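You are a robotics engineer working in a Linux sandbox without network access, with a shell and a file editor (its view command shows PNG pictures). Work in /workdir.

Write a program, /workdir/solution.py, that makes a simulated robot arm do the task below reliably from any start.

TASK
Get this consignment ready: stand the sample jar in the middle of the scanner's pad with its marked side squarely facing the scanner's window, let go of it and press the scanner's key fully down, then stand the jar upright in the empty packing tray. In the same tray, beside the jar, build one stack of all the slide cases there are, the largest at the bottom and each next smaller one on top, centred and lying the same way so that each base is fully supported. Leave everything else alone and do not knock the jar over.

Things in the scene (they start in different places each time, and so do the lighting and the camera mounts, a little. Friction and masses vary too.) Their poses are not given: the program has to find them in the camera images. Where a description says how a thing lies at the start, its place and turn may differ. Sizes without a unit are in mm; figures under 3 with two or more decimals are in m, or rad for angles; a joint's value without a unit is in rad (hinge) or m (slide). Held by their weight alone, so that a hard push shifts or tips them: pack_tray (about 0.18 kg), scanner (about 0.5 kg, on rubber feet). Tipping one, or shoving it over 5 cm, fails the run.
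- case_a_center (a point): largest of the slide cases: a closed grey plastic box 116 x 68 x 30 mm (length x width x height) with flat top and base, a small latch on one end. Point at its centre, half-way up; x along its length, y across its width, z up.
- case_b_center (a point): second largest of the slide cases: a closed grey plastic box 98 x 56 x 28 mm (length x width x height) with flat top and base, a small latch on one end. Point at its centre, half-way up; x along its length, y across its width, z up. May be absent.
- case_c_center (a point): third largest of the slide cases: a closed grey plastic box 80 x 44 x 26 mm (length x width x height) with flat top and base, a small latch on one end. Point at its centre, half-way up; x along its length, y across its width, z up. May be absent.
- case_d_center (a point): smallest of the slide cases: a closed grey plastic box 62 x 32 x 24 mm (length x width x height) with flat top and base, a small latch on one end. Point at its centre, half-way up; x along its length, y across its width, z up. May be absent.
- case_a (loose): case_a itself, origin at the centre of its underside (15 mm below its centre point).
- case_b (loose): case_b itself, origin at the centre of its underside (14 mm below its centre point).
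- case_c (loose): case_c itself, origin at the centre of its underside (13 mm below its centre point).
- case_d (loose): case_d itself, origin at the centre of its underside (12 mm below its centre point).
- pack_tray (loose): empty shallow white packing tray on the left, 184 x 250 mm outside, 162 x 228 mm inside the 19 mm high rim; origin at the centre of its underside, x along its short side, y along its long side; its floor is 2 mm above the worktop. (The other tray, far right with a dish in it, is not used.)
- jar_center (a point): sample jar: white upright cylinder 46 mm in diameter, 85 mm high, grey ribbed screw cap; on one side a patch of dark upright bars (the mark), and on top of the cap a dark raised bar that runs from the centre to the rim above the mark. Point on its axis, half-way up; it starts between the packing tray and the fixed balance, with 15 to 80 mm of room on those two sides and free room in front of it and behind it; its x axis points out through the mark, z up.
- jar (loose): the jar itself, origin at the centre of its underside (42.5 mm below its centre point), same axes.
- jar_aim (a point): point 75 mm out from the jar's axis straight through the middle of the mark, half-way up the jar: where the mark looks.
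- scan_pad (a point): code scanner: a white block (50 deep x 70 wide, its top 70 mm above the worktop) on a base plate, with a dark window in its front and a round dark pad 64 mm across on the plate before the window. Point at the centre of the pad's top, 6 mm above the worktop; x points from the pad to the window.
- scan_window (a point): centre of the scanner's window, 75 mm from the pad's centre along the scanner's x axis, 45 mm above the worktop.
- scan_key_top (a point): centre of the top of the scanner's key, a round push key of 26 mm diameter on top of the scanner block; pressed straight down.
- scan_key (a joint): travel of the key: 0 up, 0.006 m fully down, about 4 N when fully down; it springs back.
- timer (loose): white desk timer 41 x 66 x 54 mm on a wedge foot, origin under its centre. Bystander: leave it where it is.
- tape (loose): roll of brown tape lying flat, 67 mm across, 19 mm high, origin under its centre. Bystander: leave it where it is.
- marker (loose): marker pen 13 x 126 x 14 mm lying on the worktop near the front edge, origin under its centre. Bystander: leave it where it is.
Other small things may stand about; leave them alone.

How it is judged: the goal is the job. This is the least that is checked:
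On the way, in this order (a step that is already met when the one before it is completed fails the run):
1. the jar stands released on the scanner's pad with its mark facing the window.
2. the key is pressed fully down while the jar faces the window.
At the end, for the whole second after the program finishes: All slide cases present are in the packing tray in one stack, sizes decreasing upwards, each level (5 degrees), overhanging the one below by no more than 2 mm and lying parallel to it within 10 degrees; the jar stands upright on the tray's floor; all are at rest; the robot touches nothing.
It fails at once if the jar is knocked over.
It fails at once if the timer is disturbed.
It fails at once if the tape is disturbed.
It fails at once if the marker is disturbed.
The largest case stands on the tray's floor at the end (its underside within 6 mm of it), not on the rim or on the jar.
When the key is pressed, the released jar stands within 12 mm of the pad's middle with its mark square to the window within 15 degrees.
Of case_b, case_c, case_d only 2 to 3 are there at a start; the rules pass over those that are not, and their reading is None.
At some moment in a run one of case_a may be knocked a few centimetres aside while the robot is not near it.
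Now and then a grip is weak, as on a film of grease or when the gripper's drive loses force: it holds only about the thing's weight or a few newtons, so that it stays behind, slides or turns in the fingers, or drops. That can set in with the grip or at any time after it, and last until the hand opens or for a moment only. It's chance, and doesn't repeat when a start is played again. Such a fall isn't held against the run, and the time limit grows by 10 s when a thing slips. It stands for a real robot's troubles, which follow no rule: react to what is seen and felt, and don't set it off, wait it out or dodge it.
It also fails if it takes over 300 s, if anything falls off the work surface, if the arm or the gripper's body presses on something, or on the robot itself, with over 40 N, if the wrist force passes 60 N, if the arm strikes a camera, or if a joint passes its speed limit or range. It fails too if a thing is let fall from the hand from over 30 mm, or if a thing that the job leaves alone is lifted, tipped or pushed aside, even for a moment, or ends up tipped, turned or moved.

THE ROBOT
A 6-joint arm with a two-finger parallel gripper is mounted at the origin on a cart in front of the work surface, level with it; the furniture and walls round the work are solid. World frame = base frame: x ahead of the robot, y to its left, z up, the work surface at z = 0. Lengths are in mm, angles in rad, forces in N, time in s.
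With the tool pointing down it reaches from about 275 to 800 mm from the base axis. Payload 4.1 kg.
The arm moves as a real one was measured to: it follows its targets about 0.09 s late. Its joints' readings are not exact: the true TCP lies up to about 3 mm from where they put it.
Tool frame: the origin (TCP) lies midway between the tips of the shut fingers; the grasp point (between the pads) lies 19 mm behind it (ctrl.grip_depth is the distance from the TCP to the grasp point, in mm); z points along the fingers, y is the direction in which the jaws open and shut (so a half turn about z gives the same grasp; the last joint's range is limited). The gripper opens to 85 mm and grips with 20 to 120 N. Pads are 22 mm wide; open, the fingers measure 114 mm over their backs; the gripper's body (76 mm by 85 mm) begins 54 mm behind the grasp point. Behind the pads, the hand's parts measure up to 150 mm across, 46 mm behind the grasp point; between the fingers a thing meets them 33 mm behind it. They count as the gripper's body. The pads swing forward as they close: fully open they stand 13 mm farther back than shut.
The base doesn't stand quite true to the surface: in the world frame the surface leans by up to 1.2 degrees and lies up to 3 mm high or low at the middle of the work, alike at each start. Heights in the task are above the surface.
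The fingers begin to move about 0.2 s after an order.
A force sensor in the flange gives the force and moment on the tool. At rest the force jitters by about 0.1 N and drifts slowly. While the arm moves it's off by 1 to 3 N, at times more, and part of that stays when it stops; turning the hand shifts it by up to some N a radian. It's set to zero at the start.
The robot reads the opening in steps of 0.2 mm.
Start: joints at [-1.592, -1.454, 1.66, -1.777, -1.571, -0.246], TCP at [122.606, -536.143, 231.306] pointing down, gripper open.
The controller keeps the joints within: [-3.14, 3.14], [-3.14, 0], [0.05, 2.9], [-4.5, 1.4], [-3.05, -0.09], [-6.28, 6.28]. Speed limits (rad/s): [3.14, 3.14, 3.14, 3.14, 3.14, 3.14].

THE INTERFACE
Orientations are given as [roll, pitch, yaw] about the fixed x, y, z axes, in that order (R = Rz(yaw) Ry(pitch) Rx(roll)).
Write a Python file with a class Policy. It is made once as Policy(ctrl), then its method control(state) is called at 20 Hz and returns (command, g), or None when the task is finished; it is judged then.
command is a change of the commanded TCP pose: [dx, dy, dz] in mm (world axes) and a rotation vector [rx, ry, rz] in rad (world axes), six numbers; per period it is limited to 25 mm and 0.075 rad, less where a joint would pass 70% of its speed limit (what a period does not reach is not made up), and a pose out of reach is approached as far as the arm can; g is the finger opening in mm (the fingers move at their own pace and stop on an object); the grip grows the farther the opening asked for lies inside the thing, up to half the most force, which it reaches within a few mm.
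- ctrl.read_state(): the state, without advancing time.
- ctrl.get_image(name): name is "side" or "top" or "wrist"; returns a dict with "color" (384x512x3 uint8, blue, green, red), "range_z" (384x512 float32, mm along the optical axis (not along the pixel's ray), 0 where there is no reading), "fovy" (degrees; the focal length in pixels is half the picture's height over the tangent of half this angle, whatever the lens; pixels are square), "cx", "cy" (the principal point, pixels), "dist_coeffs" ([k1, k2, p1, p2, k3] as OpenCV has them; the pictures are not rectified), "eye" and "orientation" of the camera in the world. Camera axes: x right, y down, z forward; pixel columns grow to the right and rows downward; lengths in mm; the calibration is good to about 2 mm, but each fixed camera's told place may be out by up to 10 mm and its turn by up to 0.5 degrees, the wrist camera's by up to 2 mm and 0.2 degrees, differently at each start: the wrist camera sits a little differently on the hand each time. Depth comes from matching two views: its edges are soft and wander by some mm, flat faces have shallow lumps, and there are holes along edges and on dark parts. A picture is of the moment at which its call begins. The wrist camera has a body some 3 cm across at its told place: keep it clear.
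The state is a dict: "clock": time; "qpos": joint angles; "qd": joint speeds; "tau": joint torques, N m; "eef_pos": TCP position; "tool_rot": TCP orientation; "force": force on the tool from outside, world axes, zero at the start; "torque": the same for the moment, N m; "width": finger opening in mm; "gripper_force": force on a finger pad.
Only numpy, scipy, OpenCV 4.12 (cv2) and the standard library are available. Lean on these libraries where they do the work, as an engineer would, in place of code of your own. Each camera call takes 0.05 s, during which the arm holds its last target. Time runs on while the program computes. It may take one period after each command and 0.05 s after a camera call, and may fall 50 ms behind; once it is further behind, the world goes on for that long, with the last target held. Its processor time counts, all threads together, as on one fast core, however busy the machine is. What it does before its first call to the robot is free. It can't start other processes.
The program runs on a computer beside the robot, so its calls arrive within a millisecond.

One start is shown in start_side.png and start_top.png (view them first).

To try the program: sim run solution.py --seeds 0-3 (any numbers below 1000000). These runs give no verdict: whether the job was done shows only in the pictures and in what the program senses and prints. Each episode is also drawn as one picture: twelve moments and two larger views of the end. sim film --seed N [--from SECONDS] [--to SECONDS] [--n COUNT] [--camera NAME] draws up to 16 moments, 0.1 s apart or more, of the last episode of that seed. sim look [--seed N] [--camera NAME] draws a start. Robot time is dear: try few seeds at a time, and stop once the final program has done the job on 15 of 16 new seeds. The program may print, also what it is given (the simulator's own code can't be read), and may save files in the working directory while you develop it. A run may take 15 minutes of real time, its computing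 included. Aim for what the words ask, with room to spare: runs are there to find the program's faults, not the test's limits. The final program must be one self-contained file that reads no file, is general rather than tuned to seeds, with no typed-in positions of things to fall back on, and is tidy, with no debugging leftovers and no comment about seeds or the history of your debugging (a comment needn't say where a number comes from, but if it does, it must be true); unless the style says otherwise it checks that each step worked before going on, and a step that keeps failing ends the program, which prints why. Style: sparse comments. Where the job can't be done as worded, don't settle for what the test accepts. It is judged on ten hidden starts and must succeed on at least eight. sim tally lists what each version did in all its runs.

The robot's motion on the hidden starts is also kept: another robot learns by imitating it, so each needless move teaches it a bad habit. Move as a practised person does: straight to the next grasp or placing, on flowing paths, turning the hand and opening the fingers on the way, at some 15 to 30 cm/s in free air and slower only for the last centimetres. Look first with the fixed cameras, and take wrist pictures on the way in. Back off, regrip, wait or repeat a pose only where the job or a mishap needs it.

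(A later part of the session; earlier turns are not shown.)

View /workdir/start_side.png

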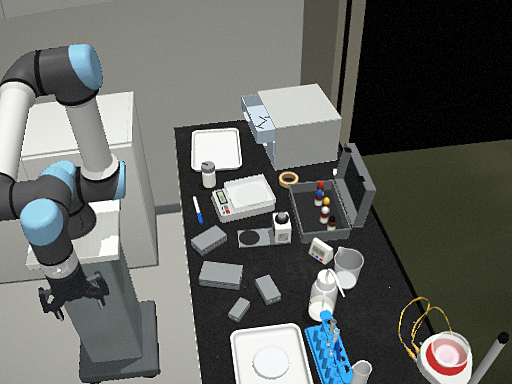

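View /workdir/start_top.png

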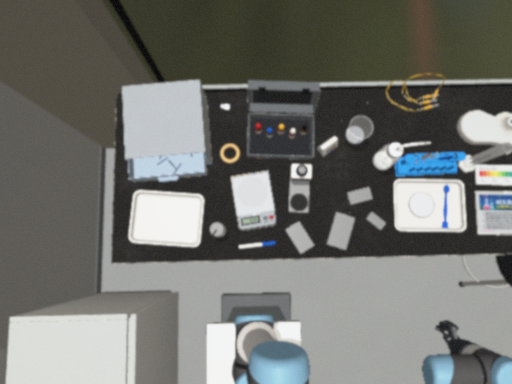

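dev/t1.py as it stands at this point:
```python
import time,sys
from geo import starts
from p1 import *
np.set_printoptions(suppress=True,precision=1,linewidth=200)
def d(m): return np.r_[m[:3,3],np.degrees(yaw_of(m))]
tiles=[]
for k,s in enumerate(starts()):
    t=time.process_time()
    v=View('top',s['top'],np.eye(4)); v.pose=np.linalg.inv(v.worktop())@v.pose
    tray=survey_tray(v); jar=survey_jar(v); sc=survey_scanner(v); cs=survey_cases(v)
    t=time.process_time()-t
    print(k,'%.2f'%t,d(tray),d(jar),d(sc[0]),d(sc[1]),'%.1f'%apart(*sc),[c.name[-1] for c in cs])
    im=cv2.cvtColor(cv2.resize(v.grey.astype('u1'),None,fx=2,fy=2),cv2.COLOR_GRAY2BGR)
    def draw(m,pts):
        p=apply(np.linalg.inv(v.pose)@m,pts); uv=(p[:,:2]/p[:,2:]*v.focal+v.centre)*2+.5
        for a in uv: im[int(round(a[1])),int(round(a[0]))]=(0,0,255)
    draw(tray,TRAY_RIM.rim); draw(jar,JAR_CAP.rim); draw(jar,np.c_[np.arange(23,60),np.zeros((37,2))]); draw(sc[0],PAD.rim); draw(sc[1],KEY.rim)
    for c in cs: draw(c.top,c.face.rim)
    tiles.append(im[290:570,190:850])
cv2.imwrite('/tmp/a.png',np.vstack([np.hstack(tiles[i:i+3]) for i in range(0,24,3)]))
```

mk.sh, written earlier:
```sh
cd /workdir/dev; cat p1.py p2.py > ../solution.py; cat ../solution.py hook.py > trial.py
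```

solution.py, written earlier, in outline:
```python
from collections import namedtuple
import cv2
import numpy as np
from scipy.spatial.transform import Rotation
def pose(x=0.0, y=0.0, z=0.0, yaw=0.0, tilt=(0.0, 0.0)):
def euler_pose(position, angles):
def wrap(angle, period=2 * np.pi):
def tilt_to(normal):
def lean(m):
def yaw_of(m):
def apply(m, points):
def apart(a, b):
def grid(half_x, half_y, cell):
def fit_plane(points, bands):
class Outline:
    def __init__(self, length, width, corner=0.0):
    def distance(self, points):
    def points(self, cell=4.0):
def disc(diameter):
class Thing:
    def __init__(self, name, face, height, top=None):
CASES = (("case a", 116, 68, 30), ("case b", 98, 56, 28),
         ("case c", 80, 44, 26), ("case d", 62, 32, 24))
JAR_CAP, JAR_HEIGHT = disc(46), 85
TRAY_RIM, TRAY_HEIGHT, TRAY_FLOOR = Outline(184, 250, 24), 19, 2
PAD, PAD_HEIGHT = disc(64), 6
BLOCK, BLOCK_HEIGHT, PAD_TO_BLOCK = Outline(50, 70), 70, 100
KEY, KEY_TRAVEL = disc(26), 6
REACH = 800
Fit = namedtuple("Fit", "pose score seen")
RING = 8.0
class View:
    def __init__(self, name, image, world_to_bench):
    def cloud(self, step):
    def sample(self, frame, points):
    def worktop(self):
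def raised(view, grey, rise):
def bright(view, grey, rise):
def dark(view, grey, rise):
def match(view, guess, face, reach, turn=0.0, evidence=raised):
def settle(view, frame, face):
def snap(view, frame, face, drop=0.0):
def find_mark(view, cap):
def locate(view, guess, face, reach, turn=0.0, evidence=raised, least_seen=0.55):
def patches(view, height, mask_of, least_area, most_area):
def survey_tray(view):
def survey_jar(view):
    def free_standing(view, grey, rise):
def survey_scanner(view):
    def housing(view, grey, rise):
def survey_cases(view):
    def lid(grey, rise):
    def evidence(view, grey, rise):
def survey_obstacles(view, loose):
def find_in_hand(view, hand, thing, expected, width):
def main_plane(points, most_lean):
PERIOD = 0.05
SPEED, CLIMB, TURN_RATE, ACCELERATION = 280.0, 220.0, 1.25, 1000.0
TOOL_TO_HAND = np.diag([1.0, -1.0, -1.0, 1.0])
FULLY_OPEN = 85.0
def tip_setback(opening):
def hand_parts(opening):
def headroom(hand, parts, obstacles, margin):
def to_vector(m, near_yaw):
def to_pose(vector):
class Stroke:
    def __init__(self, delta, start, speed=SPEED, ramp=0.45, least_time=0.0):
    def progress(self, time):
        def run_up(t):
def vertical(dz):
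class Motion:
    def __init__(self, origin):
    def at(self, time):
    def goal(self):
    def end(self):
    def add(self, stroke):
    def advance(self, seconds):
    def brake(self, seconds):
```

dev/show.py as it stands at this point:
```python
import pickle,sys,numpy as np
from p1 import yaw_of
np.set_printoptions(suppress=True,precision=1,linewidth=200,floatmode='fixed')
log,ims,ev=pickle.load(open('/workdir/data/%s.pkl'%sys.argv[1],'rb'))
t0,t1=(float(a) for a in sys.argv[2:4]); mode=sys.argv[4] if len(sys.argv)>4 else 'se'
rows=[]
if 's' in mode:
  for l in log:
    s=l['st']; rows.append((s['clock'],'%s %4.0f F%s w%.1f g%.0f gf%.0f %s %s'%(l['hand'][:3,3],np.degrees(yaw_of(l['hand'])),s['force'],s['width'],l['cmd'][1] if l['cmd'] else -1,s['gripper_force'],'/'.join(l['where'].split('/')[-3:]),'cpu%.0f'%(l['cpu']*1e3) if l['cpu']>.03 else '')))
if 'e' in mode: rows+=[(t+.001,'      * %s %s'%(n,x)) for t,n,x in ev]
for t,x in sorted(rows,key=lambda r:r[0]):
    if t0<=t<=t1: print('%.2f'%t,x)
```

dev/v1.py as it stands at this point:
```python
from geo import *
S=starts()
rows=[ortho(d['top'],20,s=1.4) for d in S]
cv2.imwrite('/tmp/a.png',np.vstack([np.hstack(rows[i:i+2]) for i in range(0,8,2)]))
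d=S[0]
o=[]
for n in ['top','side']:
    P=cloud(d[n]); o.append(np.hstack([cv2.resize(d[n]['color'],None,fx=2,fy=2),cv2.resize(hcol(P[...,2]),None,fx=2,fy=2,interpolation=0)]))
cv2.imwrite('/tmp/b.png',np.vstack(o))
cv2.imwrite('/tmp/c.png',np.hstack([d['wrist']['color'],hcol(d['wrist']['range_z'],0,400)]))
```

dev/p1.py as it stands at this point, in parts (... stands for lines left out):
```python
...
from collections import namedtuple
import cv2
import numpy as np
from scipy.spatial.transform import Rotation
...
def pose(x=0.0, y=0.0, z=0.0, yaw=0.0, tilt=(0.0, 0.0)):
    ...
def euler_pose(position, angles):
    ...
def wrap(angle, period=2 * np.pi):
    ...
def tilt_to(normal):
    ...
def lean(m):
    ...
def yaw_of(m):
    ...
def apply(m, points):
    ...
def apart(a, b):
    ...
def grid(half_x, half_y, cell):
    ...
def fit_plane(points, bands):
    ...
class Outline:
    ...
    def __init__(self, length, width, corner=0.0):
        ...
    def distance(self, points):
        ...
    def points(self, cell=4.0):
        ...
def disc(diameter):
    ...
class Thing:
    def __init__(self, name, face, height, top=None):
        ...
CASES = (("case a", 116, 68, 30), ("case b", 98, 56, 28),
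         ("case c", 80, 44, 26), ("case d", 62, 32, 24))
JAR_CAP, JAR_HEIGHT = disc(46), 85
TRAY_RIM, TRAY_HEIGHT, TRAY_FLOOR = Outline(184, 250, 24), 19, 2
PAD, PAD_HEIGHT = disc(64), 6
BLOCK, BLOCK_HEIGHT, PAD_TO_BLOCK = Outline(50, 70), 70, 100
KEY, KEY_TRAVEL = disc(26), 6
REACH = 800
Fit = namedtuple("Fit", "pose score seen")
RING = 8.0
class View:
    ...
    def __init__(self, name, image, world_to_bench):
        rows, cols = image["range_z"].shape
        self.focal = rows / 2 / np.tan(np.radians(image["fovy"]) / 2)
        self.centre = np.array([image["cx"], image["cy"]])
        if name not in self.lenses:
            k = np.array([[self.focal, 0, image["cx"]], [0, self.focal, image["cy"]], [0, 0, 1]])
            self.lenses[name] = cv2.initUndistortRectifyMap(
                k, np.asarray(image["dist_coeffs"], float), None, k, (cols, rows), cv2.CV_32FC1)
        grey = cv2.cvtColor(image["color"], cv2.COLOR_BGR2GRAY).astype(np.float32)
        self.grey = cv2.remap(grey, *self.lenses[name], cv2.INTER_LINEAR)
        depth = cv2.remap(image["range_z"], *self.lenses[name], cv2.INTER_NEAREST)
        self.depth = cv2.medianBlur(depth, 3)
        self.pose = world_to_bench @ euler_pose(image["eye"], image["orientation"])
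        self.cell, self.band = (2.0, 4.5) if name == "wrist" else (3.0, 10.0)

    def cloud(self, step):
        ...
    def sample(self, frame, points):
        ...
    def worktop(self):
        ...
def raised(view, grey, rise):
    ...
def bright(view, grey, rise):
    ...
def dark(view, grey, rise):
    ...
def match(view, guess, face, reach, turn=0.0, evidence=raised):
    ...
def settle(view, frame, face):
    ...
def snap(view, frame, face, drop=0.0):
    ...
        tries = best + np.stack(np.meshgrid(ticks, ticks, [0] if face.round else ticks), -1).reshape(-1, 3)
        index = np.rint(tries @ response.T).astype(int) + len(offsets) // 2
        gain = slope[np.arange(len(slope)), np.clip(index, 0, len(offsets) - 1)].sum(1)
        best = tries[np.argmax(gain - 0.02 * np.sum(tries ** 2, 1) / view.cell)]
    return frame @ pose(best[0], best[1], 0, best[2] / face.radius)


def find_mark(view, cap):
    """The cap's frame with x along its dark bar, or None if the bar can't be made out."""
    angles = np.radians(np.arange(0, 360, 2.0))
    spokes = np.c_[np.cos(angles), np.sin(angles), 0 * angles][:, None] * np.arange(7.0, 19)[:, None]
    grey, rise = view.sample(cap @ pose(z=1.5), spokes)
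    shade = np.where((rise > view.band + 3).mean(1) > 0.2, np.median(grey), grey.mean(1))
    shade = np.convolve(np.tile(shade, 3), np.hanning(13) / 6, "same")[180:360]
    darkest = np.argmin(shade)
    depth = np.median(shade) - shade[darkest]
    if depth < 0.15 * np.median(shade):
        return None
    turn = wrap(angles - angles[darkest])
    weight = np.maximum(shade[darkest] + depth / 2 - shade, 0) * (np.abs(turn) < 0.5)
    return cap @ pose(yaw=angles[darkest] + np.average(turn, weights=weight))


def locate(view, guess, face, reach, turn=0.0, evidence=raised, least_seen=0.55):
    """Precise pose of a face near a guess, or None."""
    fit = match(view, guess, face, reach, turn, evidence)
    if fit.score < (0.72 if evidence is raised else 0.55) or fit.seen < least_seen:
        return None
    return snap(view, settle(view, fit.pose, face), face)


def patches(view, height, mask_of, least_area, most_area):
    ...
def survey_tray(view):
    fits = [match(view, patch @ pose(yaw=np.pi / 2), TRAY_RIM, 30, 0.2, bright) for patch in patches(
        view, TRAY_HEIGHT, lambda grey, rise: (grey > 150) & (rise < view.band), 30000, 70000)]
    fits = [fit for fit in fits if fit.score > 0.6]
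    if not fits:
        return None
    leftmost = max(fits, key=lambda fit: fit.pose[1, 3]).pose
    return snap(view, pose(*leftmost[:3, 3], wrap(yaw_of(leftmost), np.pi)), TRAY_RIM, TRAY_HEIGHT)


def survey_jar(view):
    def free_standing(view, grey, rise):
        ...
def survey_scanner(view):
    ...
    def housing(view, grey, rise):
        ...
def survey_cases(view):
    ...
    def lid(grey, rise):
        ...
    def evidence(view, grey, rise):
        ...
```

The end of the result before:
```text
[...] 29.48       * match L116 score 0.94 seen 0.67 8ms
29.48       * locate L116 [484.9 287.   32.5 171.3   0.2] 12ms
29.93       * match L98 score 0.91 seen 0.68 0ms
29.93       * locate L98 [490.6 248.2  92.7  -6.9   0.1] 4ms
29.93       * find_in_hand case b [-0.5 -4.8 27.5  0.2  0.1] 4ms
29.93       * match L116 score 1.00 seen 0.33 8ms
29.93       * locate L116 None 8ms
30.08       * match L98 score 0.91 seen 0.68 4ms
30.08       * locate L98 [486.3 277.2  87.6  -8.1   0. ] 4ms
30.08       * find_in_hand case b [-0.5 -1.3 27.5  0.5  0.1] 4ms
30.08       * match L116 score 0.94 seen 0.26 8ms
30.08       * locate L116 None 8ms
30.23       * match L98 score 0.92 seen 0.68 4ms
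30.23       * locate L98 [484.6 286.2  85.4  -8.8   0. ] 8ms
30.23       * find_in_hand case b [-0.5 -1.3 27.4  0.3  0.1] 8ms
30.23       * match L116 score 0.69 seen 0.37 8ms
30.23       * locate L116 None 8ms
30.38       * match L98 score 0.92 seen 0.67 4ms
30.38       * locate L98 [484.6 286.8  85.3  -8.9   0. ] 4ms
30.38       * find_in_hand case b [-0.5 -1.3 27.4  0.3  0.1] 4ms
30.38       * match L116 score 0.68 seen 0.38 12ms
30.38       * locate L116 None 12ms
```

```bash
cd /workdir/dev; cat > ov.py <<'E'
import sys,pickle
sys.path.insert(0,'/workdir')
from solution import *
np.set_printoptions(suppress=True,precision=1,linewidth=200)
def d(m): return None if m is None else np.r_[m[:3,3],np.degrees([yaw_of(m),lean(m)])]
def load(n): return pickle.load(open('/workdir/data/%s.pkl'%n,'rb'))
def hand(i): return i['B']@euler_pose(i['st']['eef_pos'],i['st']['tool_rot'])@TOOL_TO_HAND
def at(ims,t,name='wrist'): return min((i for i in ims if i['name']==name),key=lambda i:abs(i['st']['clock']-t))
def sheet(ims,ts,name='wrist',k=1,cols=4,out='/tmp/a.png'):
    T=[]
    for t in ts:
        i=at(ims,t,name); im=cv2.resize(i['color'],None,fx=k,fy=k); cv2.putText(im,'%.2f'%i['st']['clock'],(5,20),0,.7,(0,255,255),2); T.append(im)
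    while len(T)%cols: T.append(T[0]*0)
    cv2.imwrite(out,np.vstack([np.hstack(T[i:i+cols]) for i in range(0,len(T),cols)]))
if __name__=='__main__':
    sheet(load(sys.argv[1])[1],[float(a) for a in sys.argv[2:]])
E
python3 - <<'E'
from ov import *
log,ims,ev=load('r1949093357')
print(np.array([(np.linalg.inv(hand(i))@View('wrist',i,i['B']).pose)[:3,3] for i in ims if i['name']=='wrist']).std(0))
sheet(ims,[12.78,13.23,20.08,21.43,21.88,28.58,29.03,29.48,29.93],k=1.3,cols=3)
E
python3 show.py r1949093357 19.2 23.7 s
```

View /tmp/a.png

```text
[0. 0. 0.]
19.23 [ 416.4 -340.3   18.5]  -83 F[ 0.2  0.5 -0.1] w84.0 g84 gf0 stack/pick/until 
19.27 [ 416.3 -340.2   10.3]  -83 F[-0.2  0.1 -1.6] w84.0 g53 gf0 stack/pick/fingers 
19.32 [ 416.2 -340.1    4.2]  -83 F[-0.1 -0.3 -1.7] w84.0 g53 gf0 stack/pick/fingers 
19.38 [ 416.2 -340.0    0.3]  -83 F[-0.4 -0.2 -2.2] w84.0 g53 gf0 stack/pick/fingers 
19.43 [ 416.2 -340.0   -1.5]  -83 F[ 0.3  0.2 -1.0] w84.0 g53 gf0 stack/pick/fingers 
19.48 [ 416.3 -340.1   -2.1]  -83 F[ 0.4  0.1 -0.6] w84.0 g53 gf0 stack/pick/fingers 
19.52 [ 416.3 -340.2   -2.2]  -83 F[ 0.8 -0.0 -0.1] w78.4 g53 gf0 stack/pick/fingers 
19.57 [ 416.4 -340.2   -2.2]  -83 F[0.9 0.5 0.0] w71.7 g53 gf0 stack/pick/fingers 
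19.62 [ 416.6 -340.5   -1.8]  -83 F[ 2.6 -0.2  1.9] w67.0 g53 gf69 stack/pick/fingers 
19.68 [ 416.6 -340.5   -1.8]  -83 F[1.1 0.3 4.5] w67.0 g53 gf71 put/approach/until 
19.73 [ 416.6 -340.5   -1.8]  -83 F[ 1.4 -0.0  3.9] w67.0 g53 gf71 put/approach/until 
19.77 [ 416.5 -340.4   -1.7]  -83 F[ 0.5  0.1 -1.3] w67.0 g53 gf70 put/approach/until 
19.82 [ 416.3 -340.1   -1.1]  -83 F[ 0.1  0.1 -3.2] w67.0 g53 gf70 put/approach/until 
19.88 [ 416.2 -340.0    1.1]  -83 F[-0.5  0.0 -4.0] w67.0 g53 gf70 put/approach/until 
19.93 [ 416.1 -339.9    5.2]  -83 F[ 0.2 -0.2 -3.3] w67.0 g53 gf70 put/approach/until 
19.98 [ 416.1 -339.8   11.6]  -83 F[ 0.2 -0.8 -3.5] w67.0 g53 gf70 put/approach/until 
20.02 [ 416.2 -339.6   20.1]  -82 F[ 0.5 -0.5 -3.4] w67.0 g53 gf70 put/approach/look 
20.07 [ 416.3 -338.2   30.4]  -82 F[ 0.6 -1.3 -5.5] w67.0 g53 gf70 put/approach/until 
20.18 [ 417.6 -332.2   51.5]  -82 F[ 0.2 -3.9 -4.0] w67.0 g53 gf70 put/approach/until 
20.23 [ 417.9 -325.1   60.9]  -81 F[-1.3 -1.3 -2.8] w67.0 g53 gf70 put/approach/until 
20.27 [ 419.1 -315.8   71.1]  -80 F[ 0.3 -2.2 -1.1] w67.0 g53 gf70 put/approach/until 
20.32 [ 420.5 -304.7   79.1]  -78 F[ 0.3 -0.8 -1.1] w67.0 g53 gf70 put/approach/until 
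20.38 [ 422.0 -292.2   84.7]  -77 F[ 0.4 -0.8 -1.1] w67.0 g53 gf70 put/approach/until 
20.43 [ 423.5 -278.7   88.0]  -75 F[ 0.1 -0.0 -1.5] w67.0 g53 gf70 put/approach/until 
20.48 [ 425.0 -264.8   89.5]  -74 F[-0.5 -0.0 -1.4] w67.0 g53 gf70 put/approach/look 
20.52 [ 426.5 -250.4   90.0]  -72 F[-1.2 -3.8 -1.9] w67.0 g53 gf70 put/approach/until 
20.62 [ 429.3 -223.7   90.0]  -69 F[-1.4 -4.1 -3.4] w67.0 g53 gf70 put/approach/until 
20.68 [ 430.8 -210.6   90.0]  -67 F[-0.7 -0.6 -2.6] w67.0 g53 gf70 put/approach/until 
20.73 [ 432.4 -195.6   90.0]  -66 F[-1.8  0.5 -3.1] w67.0 g53 gf70 put/approach/until 
20.77 [ 434.0 -181.3   89.9]  -64 F[-2.1 -0.1 -2.2] w67.0 g53 gf70 put/approach/until 
20.82 [ 435.5 -167.2   90.0]  -62 F[-2.0 -0.4 -2.0] w67.0 g53 gf70 put/approach/until 
20.88 [ 437.1 -153.3   90.0]  -61 F[-1.6 -0.1 -2.4] w67.0 g53 gf70 put/approach/until 
20.93 [ 438.6 -139.4   89.9]  -59 F[-3.0 -0.3 -3.4] w67.0 g53 gf70 put/approach/look 
20.98 [ 440.2 -125.0   89.9]  -57 F[-1.9 -2.9 -2.8] w67.0 g53 gf70 put/approach/until 
21.07 [443.0 -98.5  90.0]  -54 F[-2.4 -4.0 -2.3] w67.0 g53 gf70 put/approach/until 
21.12 [444.6 -85.3  90.0]  -53 F[-2.0  0.2 -1.8] w67.0 g53 gf70 put/approach/until 
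21.18 [446.3 -70.4  90.0]  -51 F[-3.0 -0.1 -2.0] w67.0 g53 gf70 put/approach/until 
21.23 [447.8 -56.1  89.9]  -49 F[-1.8 -0.5 -1.7] w67.0 g53 gf70 put/approach/until 
21.27 [449.3 -42.1  90.0]  -48 F[-3.1  0.9 -2.1] w67.0 g53 gf70 put/approach/until 
21.32 [450.9 -28.1  90.0]  -46 F[-3.0 -0.7 -2.1] w67.0 g53 gf70 put/approach/until 
21.38 [452.4 -14.2  90.0]  -44 F[-3.5 -0.1 -2.2] w67.0 g53 gf70 put/approach/look 
21.43 [454.0   0.1  89.9]  -43 F[-3.4 -1.6 -2.9] w67.0 g53 gf70 put/approach/until 
21.52 [456.8  26.6  90.0]  -39 F[-5.3 -3.6 -2.2] w67.0 g53 gf70 put/approach/until 
21.57 [458.4  39.9  89.9]  -38 F[-4.0  0.1 -2.2] w67.0 g53 gf70 put/approach/until 
21.62 [460.0  54.7  90.0]  -36 F[-3.6 -0.4 -2.4] w67.0 g53 gf70 put/approach/until 
21.68 [461.6  69.0  89.9]  -34 F[-4.5 -0.3 -2.1] w67.0 g53 gf70 put/approach/until 
21.73 [463.2  83.1  89.7]  -33 F[-4.3 -0.6 -1.2] w67.0 g53 gf70 put/approach/until 
21.77 [464.7  97.0  88.9]  -31 F[-4.2 -0.0 -1.7] w67.5 g53 gf29 put/approach/until 
21.82 [466.3 110.9  87.3]  -30 F[-3.8 -1.2 -1.2] w67.7 g53 gf19 put/approach/look 
21.88 [468.0 125.3  84.5]  -28 F[-5.2 -4.3 -0.6] w66.6 g53 gf75 put/approach/until 
21.98 [470.5 151.8  76.9]  -25 F[-6.4 -5.4 -0.4] w66.6 g53 gf75 put/approach/until 
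22.02 [472.3 165.1  73.1]  -23 F[-5.5 -1.6 -1.7] w66.6 g53 gf75 put/approach/until 
22.07 [474.0 180.2  68.9]  -21 F[-5.1 -1.5 -1.8] w66.6 g53 gf75 put/approach/until 
22.12 [475.6 194.7  65.1]  -20 F[-5.0 -2.1 -2.0] w66.6 g53 gf75 put/approach/until 
22.18 [477.2 208.9  61.1]  -18 F[-5.5 -1.6 -2.3] w66.6 g53 gf75 put/approach/until 
22.23 [478.8 222.9  56.8]  -17 F[-5.2 -1.6 -2.0] w66.6 g53 gf75 put/approach/until 
22.27 [480.3 236.6  52.3]  -15 F[-5.9 -1.4 -1.8] w66.6 g53 gf75 put/approach/look 
22.32 [481.7 249.7  47.4]  -13 F[-5.3 -2.3 -1.9] w66.6 g53 gf75 stack/put/until 
22.43 [483.6 269.9  38.3]  -11 F[-5.6 -2.7 -0.5] w66.6 g53 gf75 stack/put/until 
22.48 [484.7 276.8  33.3]  -10 F[-5.7 -1.3 -1.4] w66.6 g53 gf75 stack/put/until 
22.52 [485.2 282.4  26.8]   -9 F[-5.5 -0.8 -1.8] w66.6 g53 gf75 stack/put/until 
22.57 [485.5 285.6  19.8]   -9 F[-6.3 -1.0 -1.9] w66.6 g53 gf75 stack/put/feel_down 
22.62 [485.4 287.1  13.6]   -9 F[-6.4 -2.1 -3.6] w66.6 g53 gf75 stack/put/feel_down 
22.68 [485.3 287.6   9.2]   -9 F[-6.2 -2.8 -3.7] w66.6 g53 gf75 stack/put/feel_down 
22.73 [485.3 287.7   6.8]   -9 F[-6.0 -2.6 -3.3] w66.6 g53 gf75 stack/put/feel_down 
22.77 [485.4 287.7   5.7]   -9 F[-5.6 -2.3 -2.6] w66.6 g53 gf75 stack/put/feel_down 
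22.82 [485.5 287.7   5.1]   -9 F[-5.6 -1.2 -2.3] w66.6 g53 gf75 stack/put/feel_down 
22.88 [485.6 287.8   4.6]   -9 F[-5.9 -1.3 -1.8] w66.6 g53 gf75 stack/put/feel_down 
22.93 [485.6 287.8   4.1]   -9 F[-5.7 -1.7 -1.6] w66.6 g53 gf75 stack/put/feel_down 
22.98 [485.6 287.8   3.7]   -9 F[-5.7 -2.0 -1.7] w66.6 g53 gf75 stack/put/feel_down 
23.02 [485.8 287.8   3.4]   -9 F[-8.1 -3.3  7.8] w66.6 g82 gf76 stack/put/fingers 
23.07 [486.1 288.0   3.3]   -9 F[-8.5 -4.2 12.2] w66.6 g82 gf77 stack/put/fingers 
23.12 [486.2 288.0   3.3]   -9 F[-9.0 -4.1 13.2] w66.6 g82 gf77 stack/put/fingers 
23.18 [486.3 288.0   3.3]   -9 F[-8.9 -4.0 12.6] w66.6 g82 gf77 stack/put/fingers 
23.23 [486.3 288.0   3.3]   -9 F[-9.0 -3.7 12.3] w66.6 g82 gf77 stack/put/fingers 
23.27 [485.9 287.9   2.8]   -9 F[-6.2 -2.4 -0.5] w72.4 g82 gf0 stack/put/fingers 
23.32 [485.8 287.8   2.6]   -9 F[-6.1 -2.4 -0.2] w79.1 g82 gf0 stack/put/fingers 
23.38 [485.8 287.8   2.5]   -9 F[-5.9 -2.2 -0.3] w81.9 g82 gf0 stack/put/until 
23.43 [485.7 287.8   2.5]   -9 F[-5.6 -2.4 -0.2] w81.9 g82 gf0 stack/put/until 
23.48 [485.7 287.8   2.7]   -9 F[-5.8 -2.6 -0.7] w81.9 g82 gf0 stack/put/until 
23.52 [485.6 287.7   3.8]   -9 F[-5.8 -2.1 -1.3] w81.9 g82 gf0 stack/put/look 
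23.57 [485.4 287.7   6.9]   -9 F[-5.4 -2.9 -3.0] w81.9 g72 gf0 pick/approach/until cpu38
23.68 [485.8 287.8  18.5]   -9 F[-7.3 -2.3 -2.7] w81.9 g72 gf0 pick/approach/until
```

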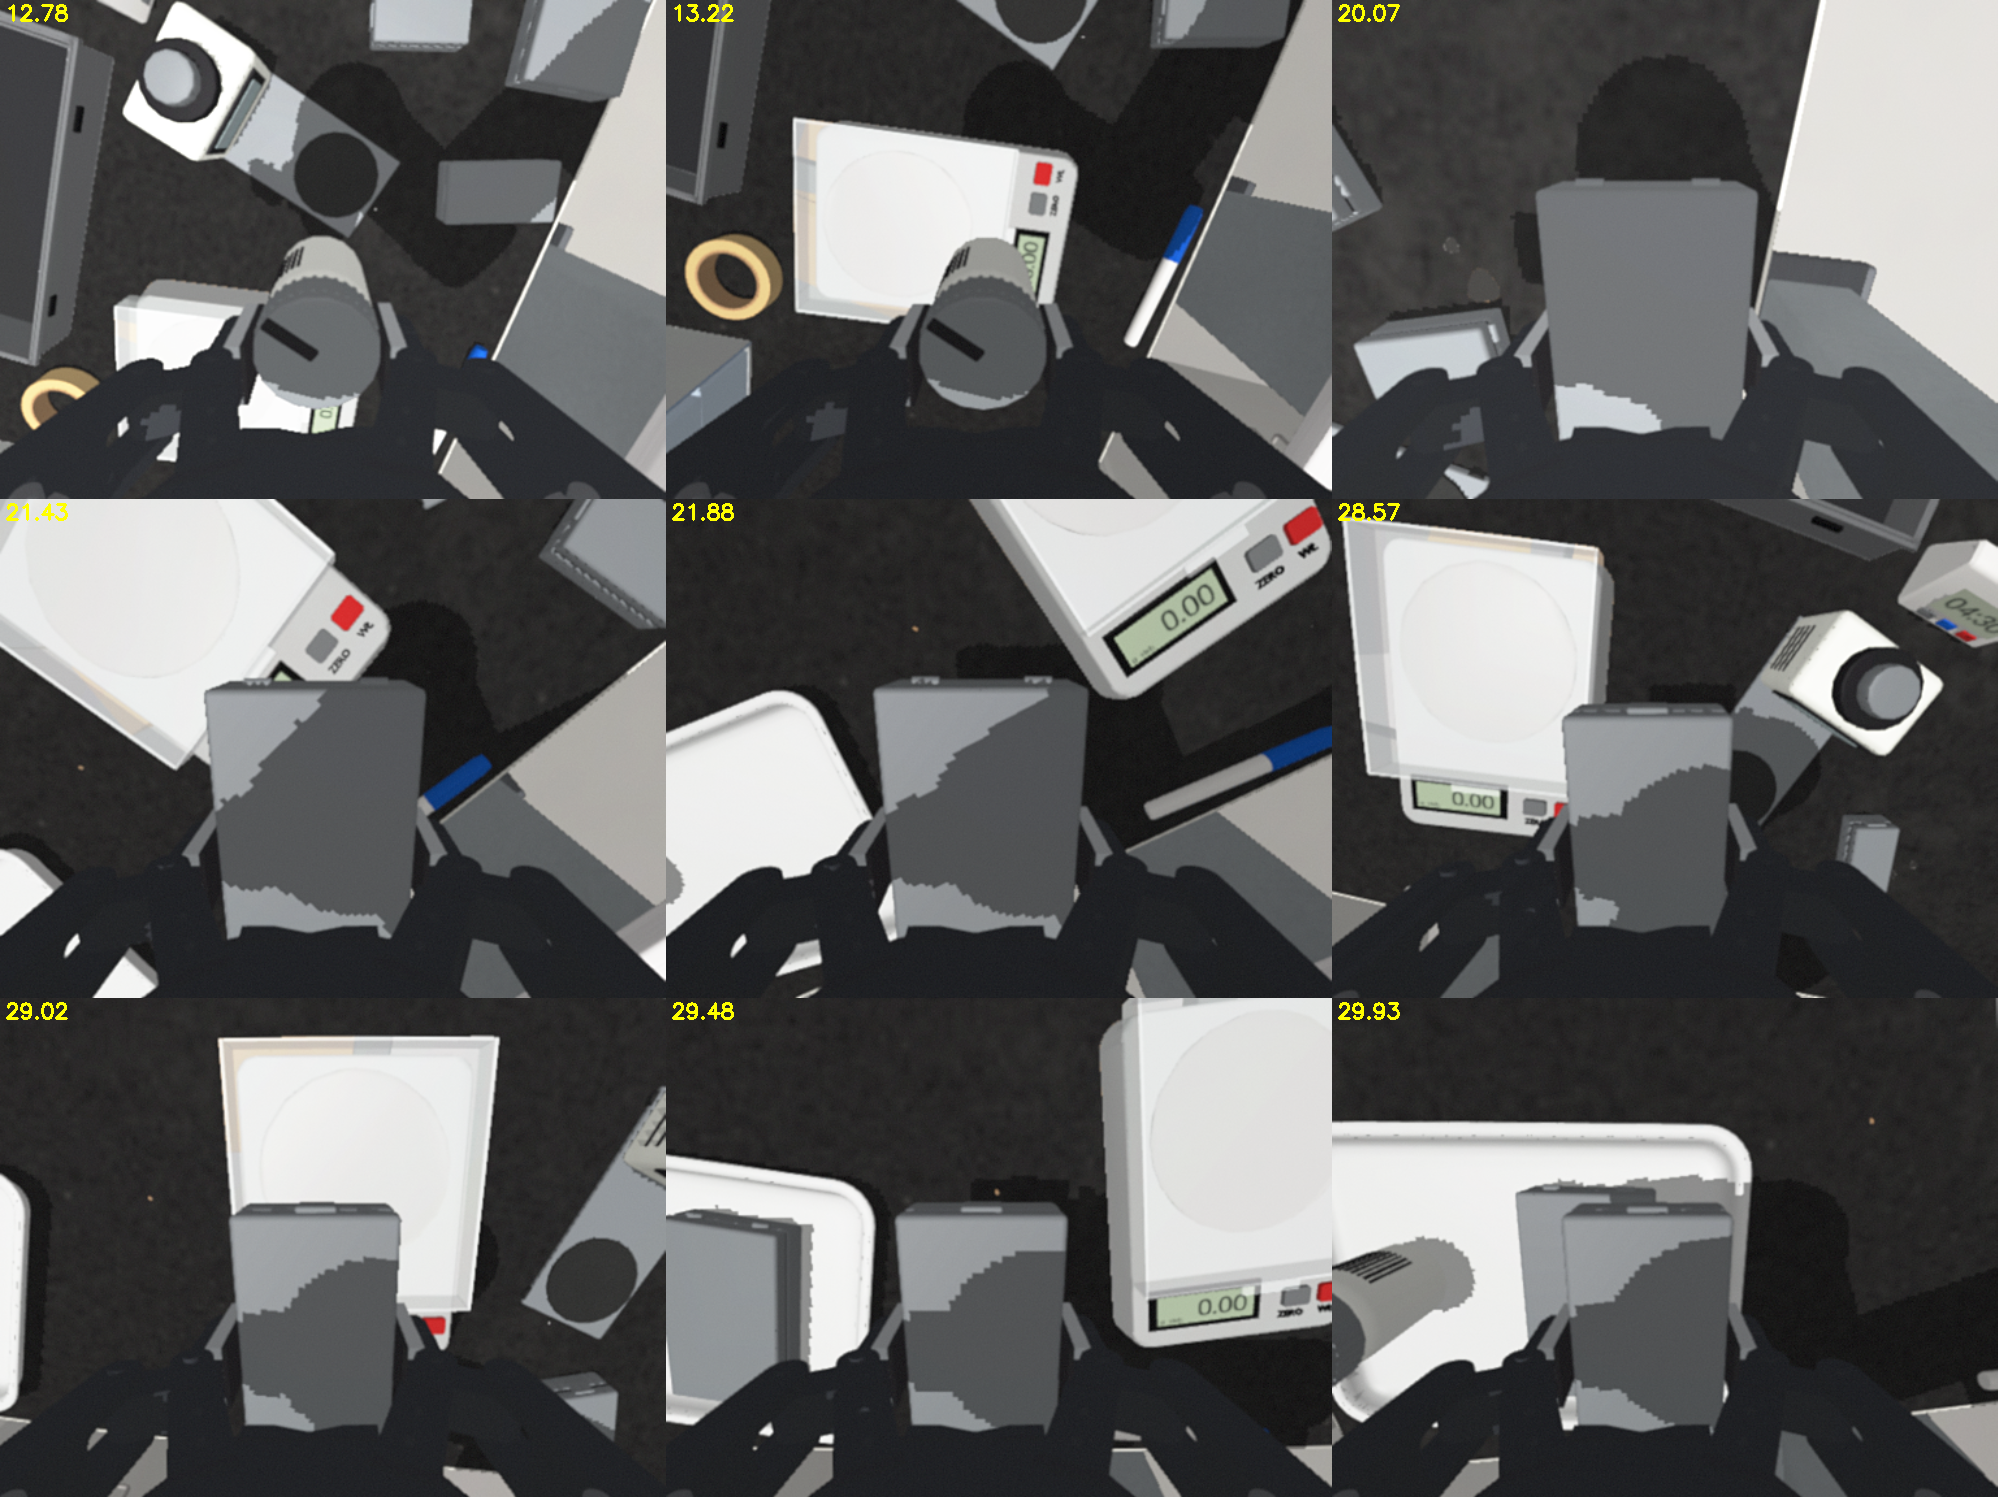

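```bash
cd /workdir/dev; python3 - <<'E'
s=open('p1.py').read()
a=s.index("def snap("); b=s.index("def find_mark")
s=s[:a]+'''def snap(view, frame, face, height=0.0):
    """Slide and turn a frame in its plane until the outline lies on the picture's edges.

    Given the height of the body under the face, the foot of its near sides counts too.
    """
    pitch = view.cell / 8
    offsets = np.arange(-32, 33) * pitch
    rim, normals = face.rim, face.normals
    eye = (np.linalg.inv(frame) @ view.pose)[:3, 3]
    near = (np.sum((eye - rim) * normals, 1) * height > view.cell * eye[2])
    rim, normals = np.vstack([rim, rim[near] - [0, 0, height]]), np.vstack([normals, normals[near]])
    grey, rise = view.sample(frame, rim[:, None] + normals[:, None] * offsets[:, None])
    slope = np.abs(cv2.Sobel(cv2.GaussianBlur(grey, (11, 1), 2), -1, 1, 0, ksize=1))
    crest = slope >= cv2.dilate(slope, np.ones((1, 7), np.uint8))
    gains = cv2.GaussianBlur(crest * slope / (slope + 2), (25, 1), 3.5) * 9
    shown = (rise[:64, :16] < view.band).any(1) & ~(rise[:64, 20:-20] > view.band + 2).any(1)
    gains[~np.r_[shown, shown[near]]] = 0
    if height:
        on_face = (np.abs(rise[:64]) < 0.6 * view.band) * 1.0 - (rise[:64] < -0.6 * view.band)
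        gains[:64] += shown[:, None] * np.cumsum(on_face, 1) * DEPTH_W
    lever = np.cross(rim, normals)[:, 2] / face.radius
    response = np.c_[normals[:, :2], lever] / pitch
    best = np.zeros(3)
    for step in (view.cell / 3, view.cell / 12):
        ticks = np.arange(-5, 6) * step
        tries = best + np.stack(np.meshgrid(ticks, ticks, [0] if face.round else ticks), -1).reshape(-1, 3)
        index = np.clip(np.rint(tries @ response.T).astype(int) + 32, 0, 64)
        gain = gains[np.arange(len(gains)), index].sum(1)
        best = tries[np.argmax(gain - 0.1 * np.sum(tries ** 2, 1) / view.cell)]
    return frame @ pose(best[0], best[1], 0, best[2] / face.radius)


DEPTH_W = 0.04
'''+s[b:]
s=s.replace("TRAY_RIM, TRAY_HEIGHT)","TRAY_RIM)")
s=s.replace("def locate(view, guess, face, reach, turn=0.0, evidence=raised, least_seen=0.55):","def locate(view, guess, face, reach, turn=0.0, evidence=raised, least_seen=0.55, height=0.0):").replace("settle(view, fit.pose, face), face)","settle(view, fit.pose, face), face, height)")
s=s.replace('grey = cv2.cvtColor(image["color"], cv2.COLOR_BGR2GRAY).astype(np.float32)','blue, green, red = cv2.split(image["color"])\n        grey = cv2.max(cv2.max(blue, green), red).astype(np.float32)')
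open('p1.py','w').write(s)
E
sh mk.sh; cat > t3.py <<'E'
from ov import *
import solution as S
TH={n:Thing(n,Outline(l,w),h) for n,l,w,h in CASES}; TH['jar']=Thing('jar',disc(44.6),85)
for n in sys.argv[1:]:
  log,ims,ev=load(n)
  for i in ims:
    if i['name']=='wrist' and i['load']:
        t=TH[i['load']]; v=View('wrist',i,i['B']); H=hand(i)
        z=30 if t.name=='jar' else t.height-5+tip_setback(t.face.width)
        o=[]
        for w,h in ((0,0),(0,t.height),(.04,t.height),(.1,t.height),(3,t.height)):
            S.DEPTH_W=w
            r=locate(v,H@pose(z=z),t.face,8,least_seen=.25,height=h)
            o.append(None if r is None else d(np.linalg.inv(H)@r)[[0,1,3]])
        print('%.2f'%i['st']['clock'],t.name,*['%-18s'%x for x in o])
E
python3 t3.py r1949093357 r1945918684; python3 t1.py
```

```text
4.47 jar [-0.5 -0.7 -0. ]   [-0.7 -0.5 -0. ]   [-0.5 -0.7 -0. ]   [-0.5 -0.7 -0. ]   [ 0.3 -0.7 -0. ]  
4.92 jar [-0.8 -0.5  0. ]   [-0.8 -0.5  0. ]   [-0.8 -0.7  0. ]   [-0.5 -0.7  0. ]   [ 0.2 -0.7  0. ]  
5.38 jar [-0.8 -0.8 -0. ]   [-1.  -0.5 -0. ]   [-0.7 -0.5 -0. ]   [-0.7 -0.5 -0. ]   [ 0.3 -0.5 -0. ]  
5.83 jar [-0.7 -0.7  0. ]   [-0.8 -0.8  0. ]   [-0.7 -0.7  0. ]   [-0.7 -0.7  0. ]   [ 0.2 -0.7  0. ]  
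6.28 jar [-0.8 -0.8 -0. ]   [-0.8 -0.8 -0. ]   [-0.7 -0.8 -0. ]   [-0.7 -0.8 -0. ]   [ 0.2 -0.5 -0. ]  
6.72 jar [-0.8 -0.8 -0. ]   [-0.8 -0.7 -0. ]   [-0.7 -0.5 -0. ]   [-0.5 -0.7 -0. ]   [ 0.2 -0.5 -0. ]  
12.78 jar [ 0.2 -0.8 -0. ]   [ 0.2 -0.5 -0. ]   [ 0.3 -0.7 -0. ]   [ 0.3 -0.7 -0. ]   [ 0.8 -0.7 -0. ]  
13.22 jar [ 0.2 -0.7  0. ]   [-0.2 -0.7  0. ]   [ 0.  -0.5  0. ]   [ 0.3 -0.7  0. ]   [ 0.8 -0.7  0. ]  
13.68 jar [ 0.3 -0.7 -0. ]   [ 0.2 -0.5 -0. ]   [ 0.3 -0.5 -0. ]   [ 0.5 -0.5 -0. ]   [ 1.  -0.7 -0. ]  
14.12 jar [ 0.3 -0.7 -0. ]   [ 0.2 -0.5 -0. ]   [ 0.3 -0.5 -0. ]   [ 0.5 -0.5 -0. ]   [ 1.  -0.5 -0. ]  
14.57 jar [ 0.  -0.5  0. ]   [ 0.  -0.3  0. ]   [ 0.3 -0.5  0. ]   [ 0.5 -0.7  0. ]   [ 1.  -0.7  0. ]  
20.07 case a [ 2.8 -1.2  0.6]   [ 0.  -1.   0.3]   [ 0.  -1.   0.3]   [ 0.  -1.2  0.1]   [ 0.  -1.7  0.1]  
20.52 case a [ 3.  -0.8 -0.3]   [ 0.3 -1.   0.1]   [ 0.  -1.2  0.3]   [ 0.  -1.3  0.1]   [ 0.  -1.7  0.1]  
20.98 case a [-0.2 -1.   0.3]   [ 0.  -1.  -0.1]   [ 0.  -1.  -0.1]   [ 0.  -1.2  0.1]   [ 0.  -1.5 -0. ]  
21.43 case a [ 0.  -1.   0.7]   [-0.2 -0.8  0.4]   [-0.2 -0.8  0.4]   [-0.2 -0.8  0.4]   [ 0.  -0.8  0.1]  
21.88 case a [-0.2 -1.   0.3]   [ 0.  -1.2  0.4]   [ 0.  -1.2  0.1]   [ 0.  -1.2  0.1]   [ 0.  -1.8  0.1]  
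22.32 case a [-0.2 -1.   0.3]   [-0.2 -1.   0.3]   [-0.2 -1.   0.3]   [ 0.  -1.2  0.1]   [ 0.  -1.8  0.1]  
27.68 case b [-0.3 -0.8  0.3]   [-0.3 -0.8  0.3]   [-0.3 -1.   0.3]   [-0.3 -1.   0.3]   [-0.3 -1.3  0.2]  
28.12 case b [-0.3 -0.7  0.2]   [-0.5 -0.7  0.2]   [-0.3 -0.7  0.2]   [-0.3 -0.8  0.2]   [-0.2 -0.7 -0. ]  
28.57 case b [-0.3 -0.8  0.3]   [-0.3 -0.8  0.3]   [-0.3 -0.8  0.3]   [-0.3 -0.8  0.3]   [-0.2 -1.5 -0. ]  
29.02 case b [-0.3 -0.7  0.7]   [-0.5 -0.5  0.3]   [-0.5 -0.7  0.3]   [-0.3 -1.   0.3]   [-0.2 -1.5  0. ]  
29.48 case b [-0.3 -0.8  0.3]   [-0.3 -0.8  0.3]   [-0.3 -1.   0.3]   [-0.3 -1.   0.3]   [-0.2 -1.2  0. ]  
29.93 case b [-0.3 -0.7  0.3]   [-0.5 -0.7  0.2]   [-0.5 -0.7  0.3]   [-0.3 -0.8  0.3]   [-0.2 -1.5  0. ]  
30.07 case b [-0.3 -0.8  0.3]   [-0.5 -0.8  0.2]   [-0.3 -1.   0.3]   [-0.3 -1.   0.3]   [-0.2 -1.2 -0. ]  
30.23 case b [-0.3 -0.8  0.2]   [-0.5 -0.8  0.2]   [-0.3 -1.   0.3]   [-0.3 -1.   0.3]   [-0.2 -1.5  0. ]  
30.38 case b [-0.3 -0.8  0.3]   [-0.5 -0.8  0.2]   [-0.3 -0.8  0.3]   [-0.3 -0.8  0.2]   [-0.3 -1.2  0.2]  
4.53 jar [-0.5  1.3  0. ]   [-0.5  1.3  0. ]   [-0.5  1.3  0. ]   [-0.2  1.5  0. ]   [0.3 1.2 0. ]     
4.98 jar [-0.5  1.3  0. ]   [-0.7  1.5  0. ]   [-0.5  1.3  0. ]   [-0.5  1.3  0. ]   [0.5 1.7 0. ]     
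5.43 jar [-0.5  1.3 -0. ]   [-0.5  1.3 -0. ]   [-0.3  1.3 -0. ]   [-0.3  1.3 -0. ]   [ 0.3  1.3 -0. ]  
11.33 jar [ 0.3  1.3 -0. ]   [ 0.3  1.3 -0. ]   [ 0.5  1.2 -0. ]   [ 0.7  1.2 -0. ]   [ 1.2  1.3 -0. ]  
11.78 jar [ 0.3  1.3 -0. ]   [ 0.2  1.5 -0. ]   [ 0.3  1.3 -0. ]   [ 0.5  1.5 -0. ]   [ 1.3  1.3 -0. ]  
12.23 jar [0.5 1.2 0. ]      [0.3 1.3 0. ]      [0.5 1.3 0. ]      [0.7 1.2 0. ]      [1.2 1.5 0. ]     
12.68 jar [0.3 1.3 0. ]      [0.3 1.3 0. ]      [0.5 1.5 0. ]      [0.7 1.5 0. ]      [1.3 1.2 0. ]     
13.13 jar [0.5 1.5 0. ]      [0.3 1.3 0. ]      [0.5 1.5 0. ]      [0.8 1.5 0. ]      [1.5 1.7 0. ]     
18.53 case a [-0.7  1.2  0.4]   [-0.7  1.3  0. ]   [-0.7  1.3  0. ]   [-0.7  1.2  0.4]   [-0.7  1.2  0.4]  
18.98 case a [-0.5  1.2  0.1]   [-0.7  1.3  0. ]   [-0.7  1.3  0. ]   [-0.7  1.3  0. ]   [-0.7  0.7 -0.3]  
19.43 case a [-0.7  1.3  0. ]   [-0.7  1.3  0. ]   [-0.7  1.3  0. ]   [-0.7  1.3  0. ]   [-0.7  1.7  0.3]  
19.88 case a [-0.7  1.3  0.6]   [-0.7  1.5 -0. ]   [-0.7  1.5  0.4]   [-0.7  1.5  0.4]   [-0.5  1.5  0.1]  
20.33 case a [-0.7  1.  -0.1]   [-0.7  1.   0. ]   [-0.7  1.   0. ]   [-0.7  0.8  0. ]   [-0.7  0.7  0.4]  
25.73 case b [-1.   1.3  0.2]   [-1.   1.3  0.2]   [-1.   1.3  0.2]   [-0.8  1.3  0.3]   [-0.8  1.5  0.3]  
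26.18 case b [2.8 1.2 0.3]      [2.8 1.2 0.3]      [-0.2  2.5 -2.5]   [-0.2  1.   1.2]   [-0.2  1.3 -0. ]  
26.63 case b [-0.8  1.2  0.3]   [-1.   1.3  0.2]   [-0.8  1.2  0.3]   [-0.8  1.   0.3]   [-0.8  1.   0.7]  
27.08 case b [-0.8  1.2  0.3]   [-1.   1.2  0.2]   [-0.8  1.5 -0.3]   [-0.8  1.5 -0.3]   [-0.7  1.2  0.2]  
27.53 case b [-0.8  1.2  0.3]   [-1.   1.2  0.2]   [-0.8  1.3  0.3]   [-0.8  1.3  0.2]   [-0.7  1.3  0.2]  
27.98 case b [-0.8  1.   0.3]   [-0.8  1.3 -0.2]   [-0.8  1.3 -0.2]   [-0.7  1.3  0. ]   [-0.8  1.2  0.2]  
28.13 case b [-0.8  1.2  0.2]   [-0.7  1.3 -0.5]   [-0.7  1.3  0. ]   [-0.8  1.2  0.2]   [-0.8  0.3  0.2]  
28.28 case b [-0.8  1.2  0.2]   [-0.5  1.2  0.2]   [-0.7  1.3 -0. ]   [-0.7  1.   0.5]   [-0.7  0.3  1.2]  
28.43 case b [-0.8  1.5  0.5]   [-0.8  1.3  0.2]   [-0.7  1.5 -0. ]   [-0.7  1.5 -0. ]   [-0.7  0.7  0.2]  
0 0.11 [500.4 327.2  19.   -8.6] [499.  118.5  85.  142.1] [ 546.  -180.2    6.   -19.6] [ 640.2 -213.8   91.6  -19.6] 99.9 ['a', 'b', 'c', 'd']
1 0.09 [488.6 328.7  19.    1.7] [448.5  84.8  85.   64.1] [ 566.6 -214.1    6.    -8.7] [ 660.8 -228.5   88.9   -8.7] 95.3 ['a', 'b', 'd']
2 0.10 [541.7 340.6  19.   -7.4] [524.  148.5  85.  101.3] [ 585.3 -137.1    6.   -30.7] [ 672.  -188.5   89.8  -30.7] 100.8 ['a', 'c', 'd']
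3 0.11 [487.9 326.6  19.    7.9] [516.2 141.   85.   87.6] [ 554.4 -149.2    6.    16.5] [ 650.1 -120.8   90.4   16.5] 99.9 ['a', 'b', 'c', 'd']
4 0.12 [540.8 342.6  19.   -7.5] [405.2 142.   85.  119.5] [ 551.1 -237.5    6.   -13.9] [ 648.3 -261.6   89.6  -13.9] 100.2 ['a', 'c', 'd']
5 0.11 [502.3 344.2  19.   -4.1] [601.  162.5  85.   20.3] [ 557.6 -175.3    6.   -18.8] [ 652.7 -207.6   93.7  -18.8] 100.5 ['a', 'b', 'c']
6 0.09 [479.6 324.2  19.   -1.5] [459.  148.   85.  -84.5] [ 554.6 -221.     6.   -16.3] [ 651.6 -249.3   88.9  -16.3] 101.1 ['a', 'b', 'd']
7 0.10 [507.5 327.2  19.   -4.5] [ 521.5  104.5   85.  -154.1] [ 571.6 -200.3    6.    10.4] [ 669.4 -182.3   88.8   10.4] 99.5 ['a', 'c', 'd']
8 0.10 [511.9 313.2  19.   -7.8] [ 542.   118.2   85.  -141.1] [ 547.5 -192.     6.   -12. ] [ 644.1 -212.5   89.2  -12. ] 98.8 ['a', 'b', 'c']
9 0.12 [532.5 349.6  19.   -5.6] [467.  100.5  85.  -71.8] [ 560.5 -188.1    6.   -14. ] [ 656.6 -212.1   88.7  -14. ] 99.0 ['a', 'b', 'c', 'd']
10 0.11 [537.2 319.4  19.    4.2] [ 555.8  119.8   85.  -131.3] [ 569.3 -152.4    6.    10.9] [ 667.7 -133.5   89.9   10.9] 100.2 ['a', 'b', 'c', 'd']
11 0.09 [493.2 334.2  19.    5. ] [477.  121.2  85.   75.3] [ 573.9 -191.6    6.   -13.2] [ 670.4 -214.2   93.1  -13.2] 99.1 ['a', 'b', 'c', 'd']
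12 0.11 [477.3 337.3  19.   -6. ] [603.  146.8  85.   27.1] [ 569.1 -144.     6.   -18.1] [ 663.9 -175.    89.5  -18.1] 99.8 ['a', 'b', 'c', 'd']
13 0.10 [548.2 333.8  19.    6.9] [464.2 120.   85.   36.7] [ 500.6 -256.8    6.     5.4] [ 600.5 -247.4   89.4    5.4] 100.3 ['a', 'b', 'd']
14 0.10 [548.7 330.4  19.   -3.9] [ 592.2  132.    85.  -163.6] [ 573.2 -253.9    6.    -3.6] [ 673.2 -260.2   86.7   -3.6] 100.2 ['a', 'b', 'c', 'd']
15 0.09 [542.7 329.   19.   -7.1] [405.  146.8  85.  109.9] [ 554.7 -169.2    6.    15.9] [ 650.3 -142.    90.    15.9] 99.4 ['a', 'c', 'd']
16 0.09 [497.  338.3  19.   -7.4] [543.5 137.2  85.  115.3] [ 588.7 -213.6    6.     1.2] [ 684.5 -211.5   90.4    1.2] 95.8 ['a', 'b', 'c']
17 0.09 [495.7 352.7  19.   -2.2] [ 506.5  127.5   85.  -109.9] [ 551.9 -139.9    6.    -3.8] [ 651.9 -146.6   88.8   -3.8] 100.2 ['a', 'b', 'd']
18 0.11 [499.5 331.4  19.   -2.8] [ 471.5  103.8   85.  -127.2] [ 554.8 -177.2    6.    -7.9] [ 652.2 -190.8   92.    -7.9] 98.4 ['a', 'b', 'c', 'd']
19 0.10 [486.6 351.5  19.   -7. ] [467.2 177.8  85.  -15.4] [ 563.3 -151.8    6.   -18.3] [ 658.6 -183.4   90.7  -18.3] 100.4 ['a', 'b', 'd']
20 0.08 [535.  315.2  19.    0.1] [585.5 106.2  85.  -65.3] [ 494.7 -181.2    6.    -6.8] [ 593.2 -192.9   93.    -6.8] 99.2 ['a', 'c', 'd']
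21 0.10 [528.3 328.7  19.   -7. ] [453.8 133.   85.   87.3] [ 546.1 -141.5    6.   -26.2] [ 636.  -185.8   91.1  -26.2] 100.3 ['a', 'b', 'c', 'd']
22 0.09 [487.5 329.4  19.    2.5] [ 483.8  149.5   85.  -150.8] [ 527.5 -199.2    6.   -10.8] [ 625.6 -217.9   92.2  -10.8] 99.9 ['a', 'b', 'c']
23 0.11 [495.4 310.5  19.   -7.2] [473.2 137.2  85.  -92.2] [ 563.1 -239.6    6.   -25.5] [ 653.1 -282.4   87.8  -25.5] 99.6 ['a', 'b', 'c', 'd']
```

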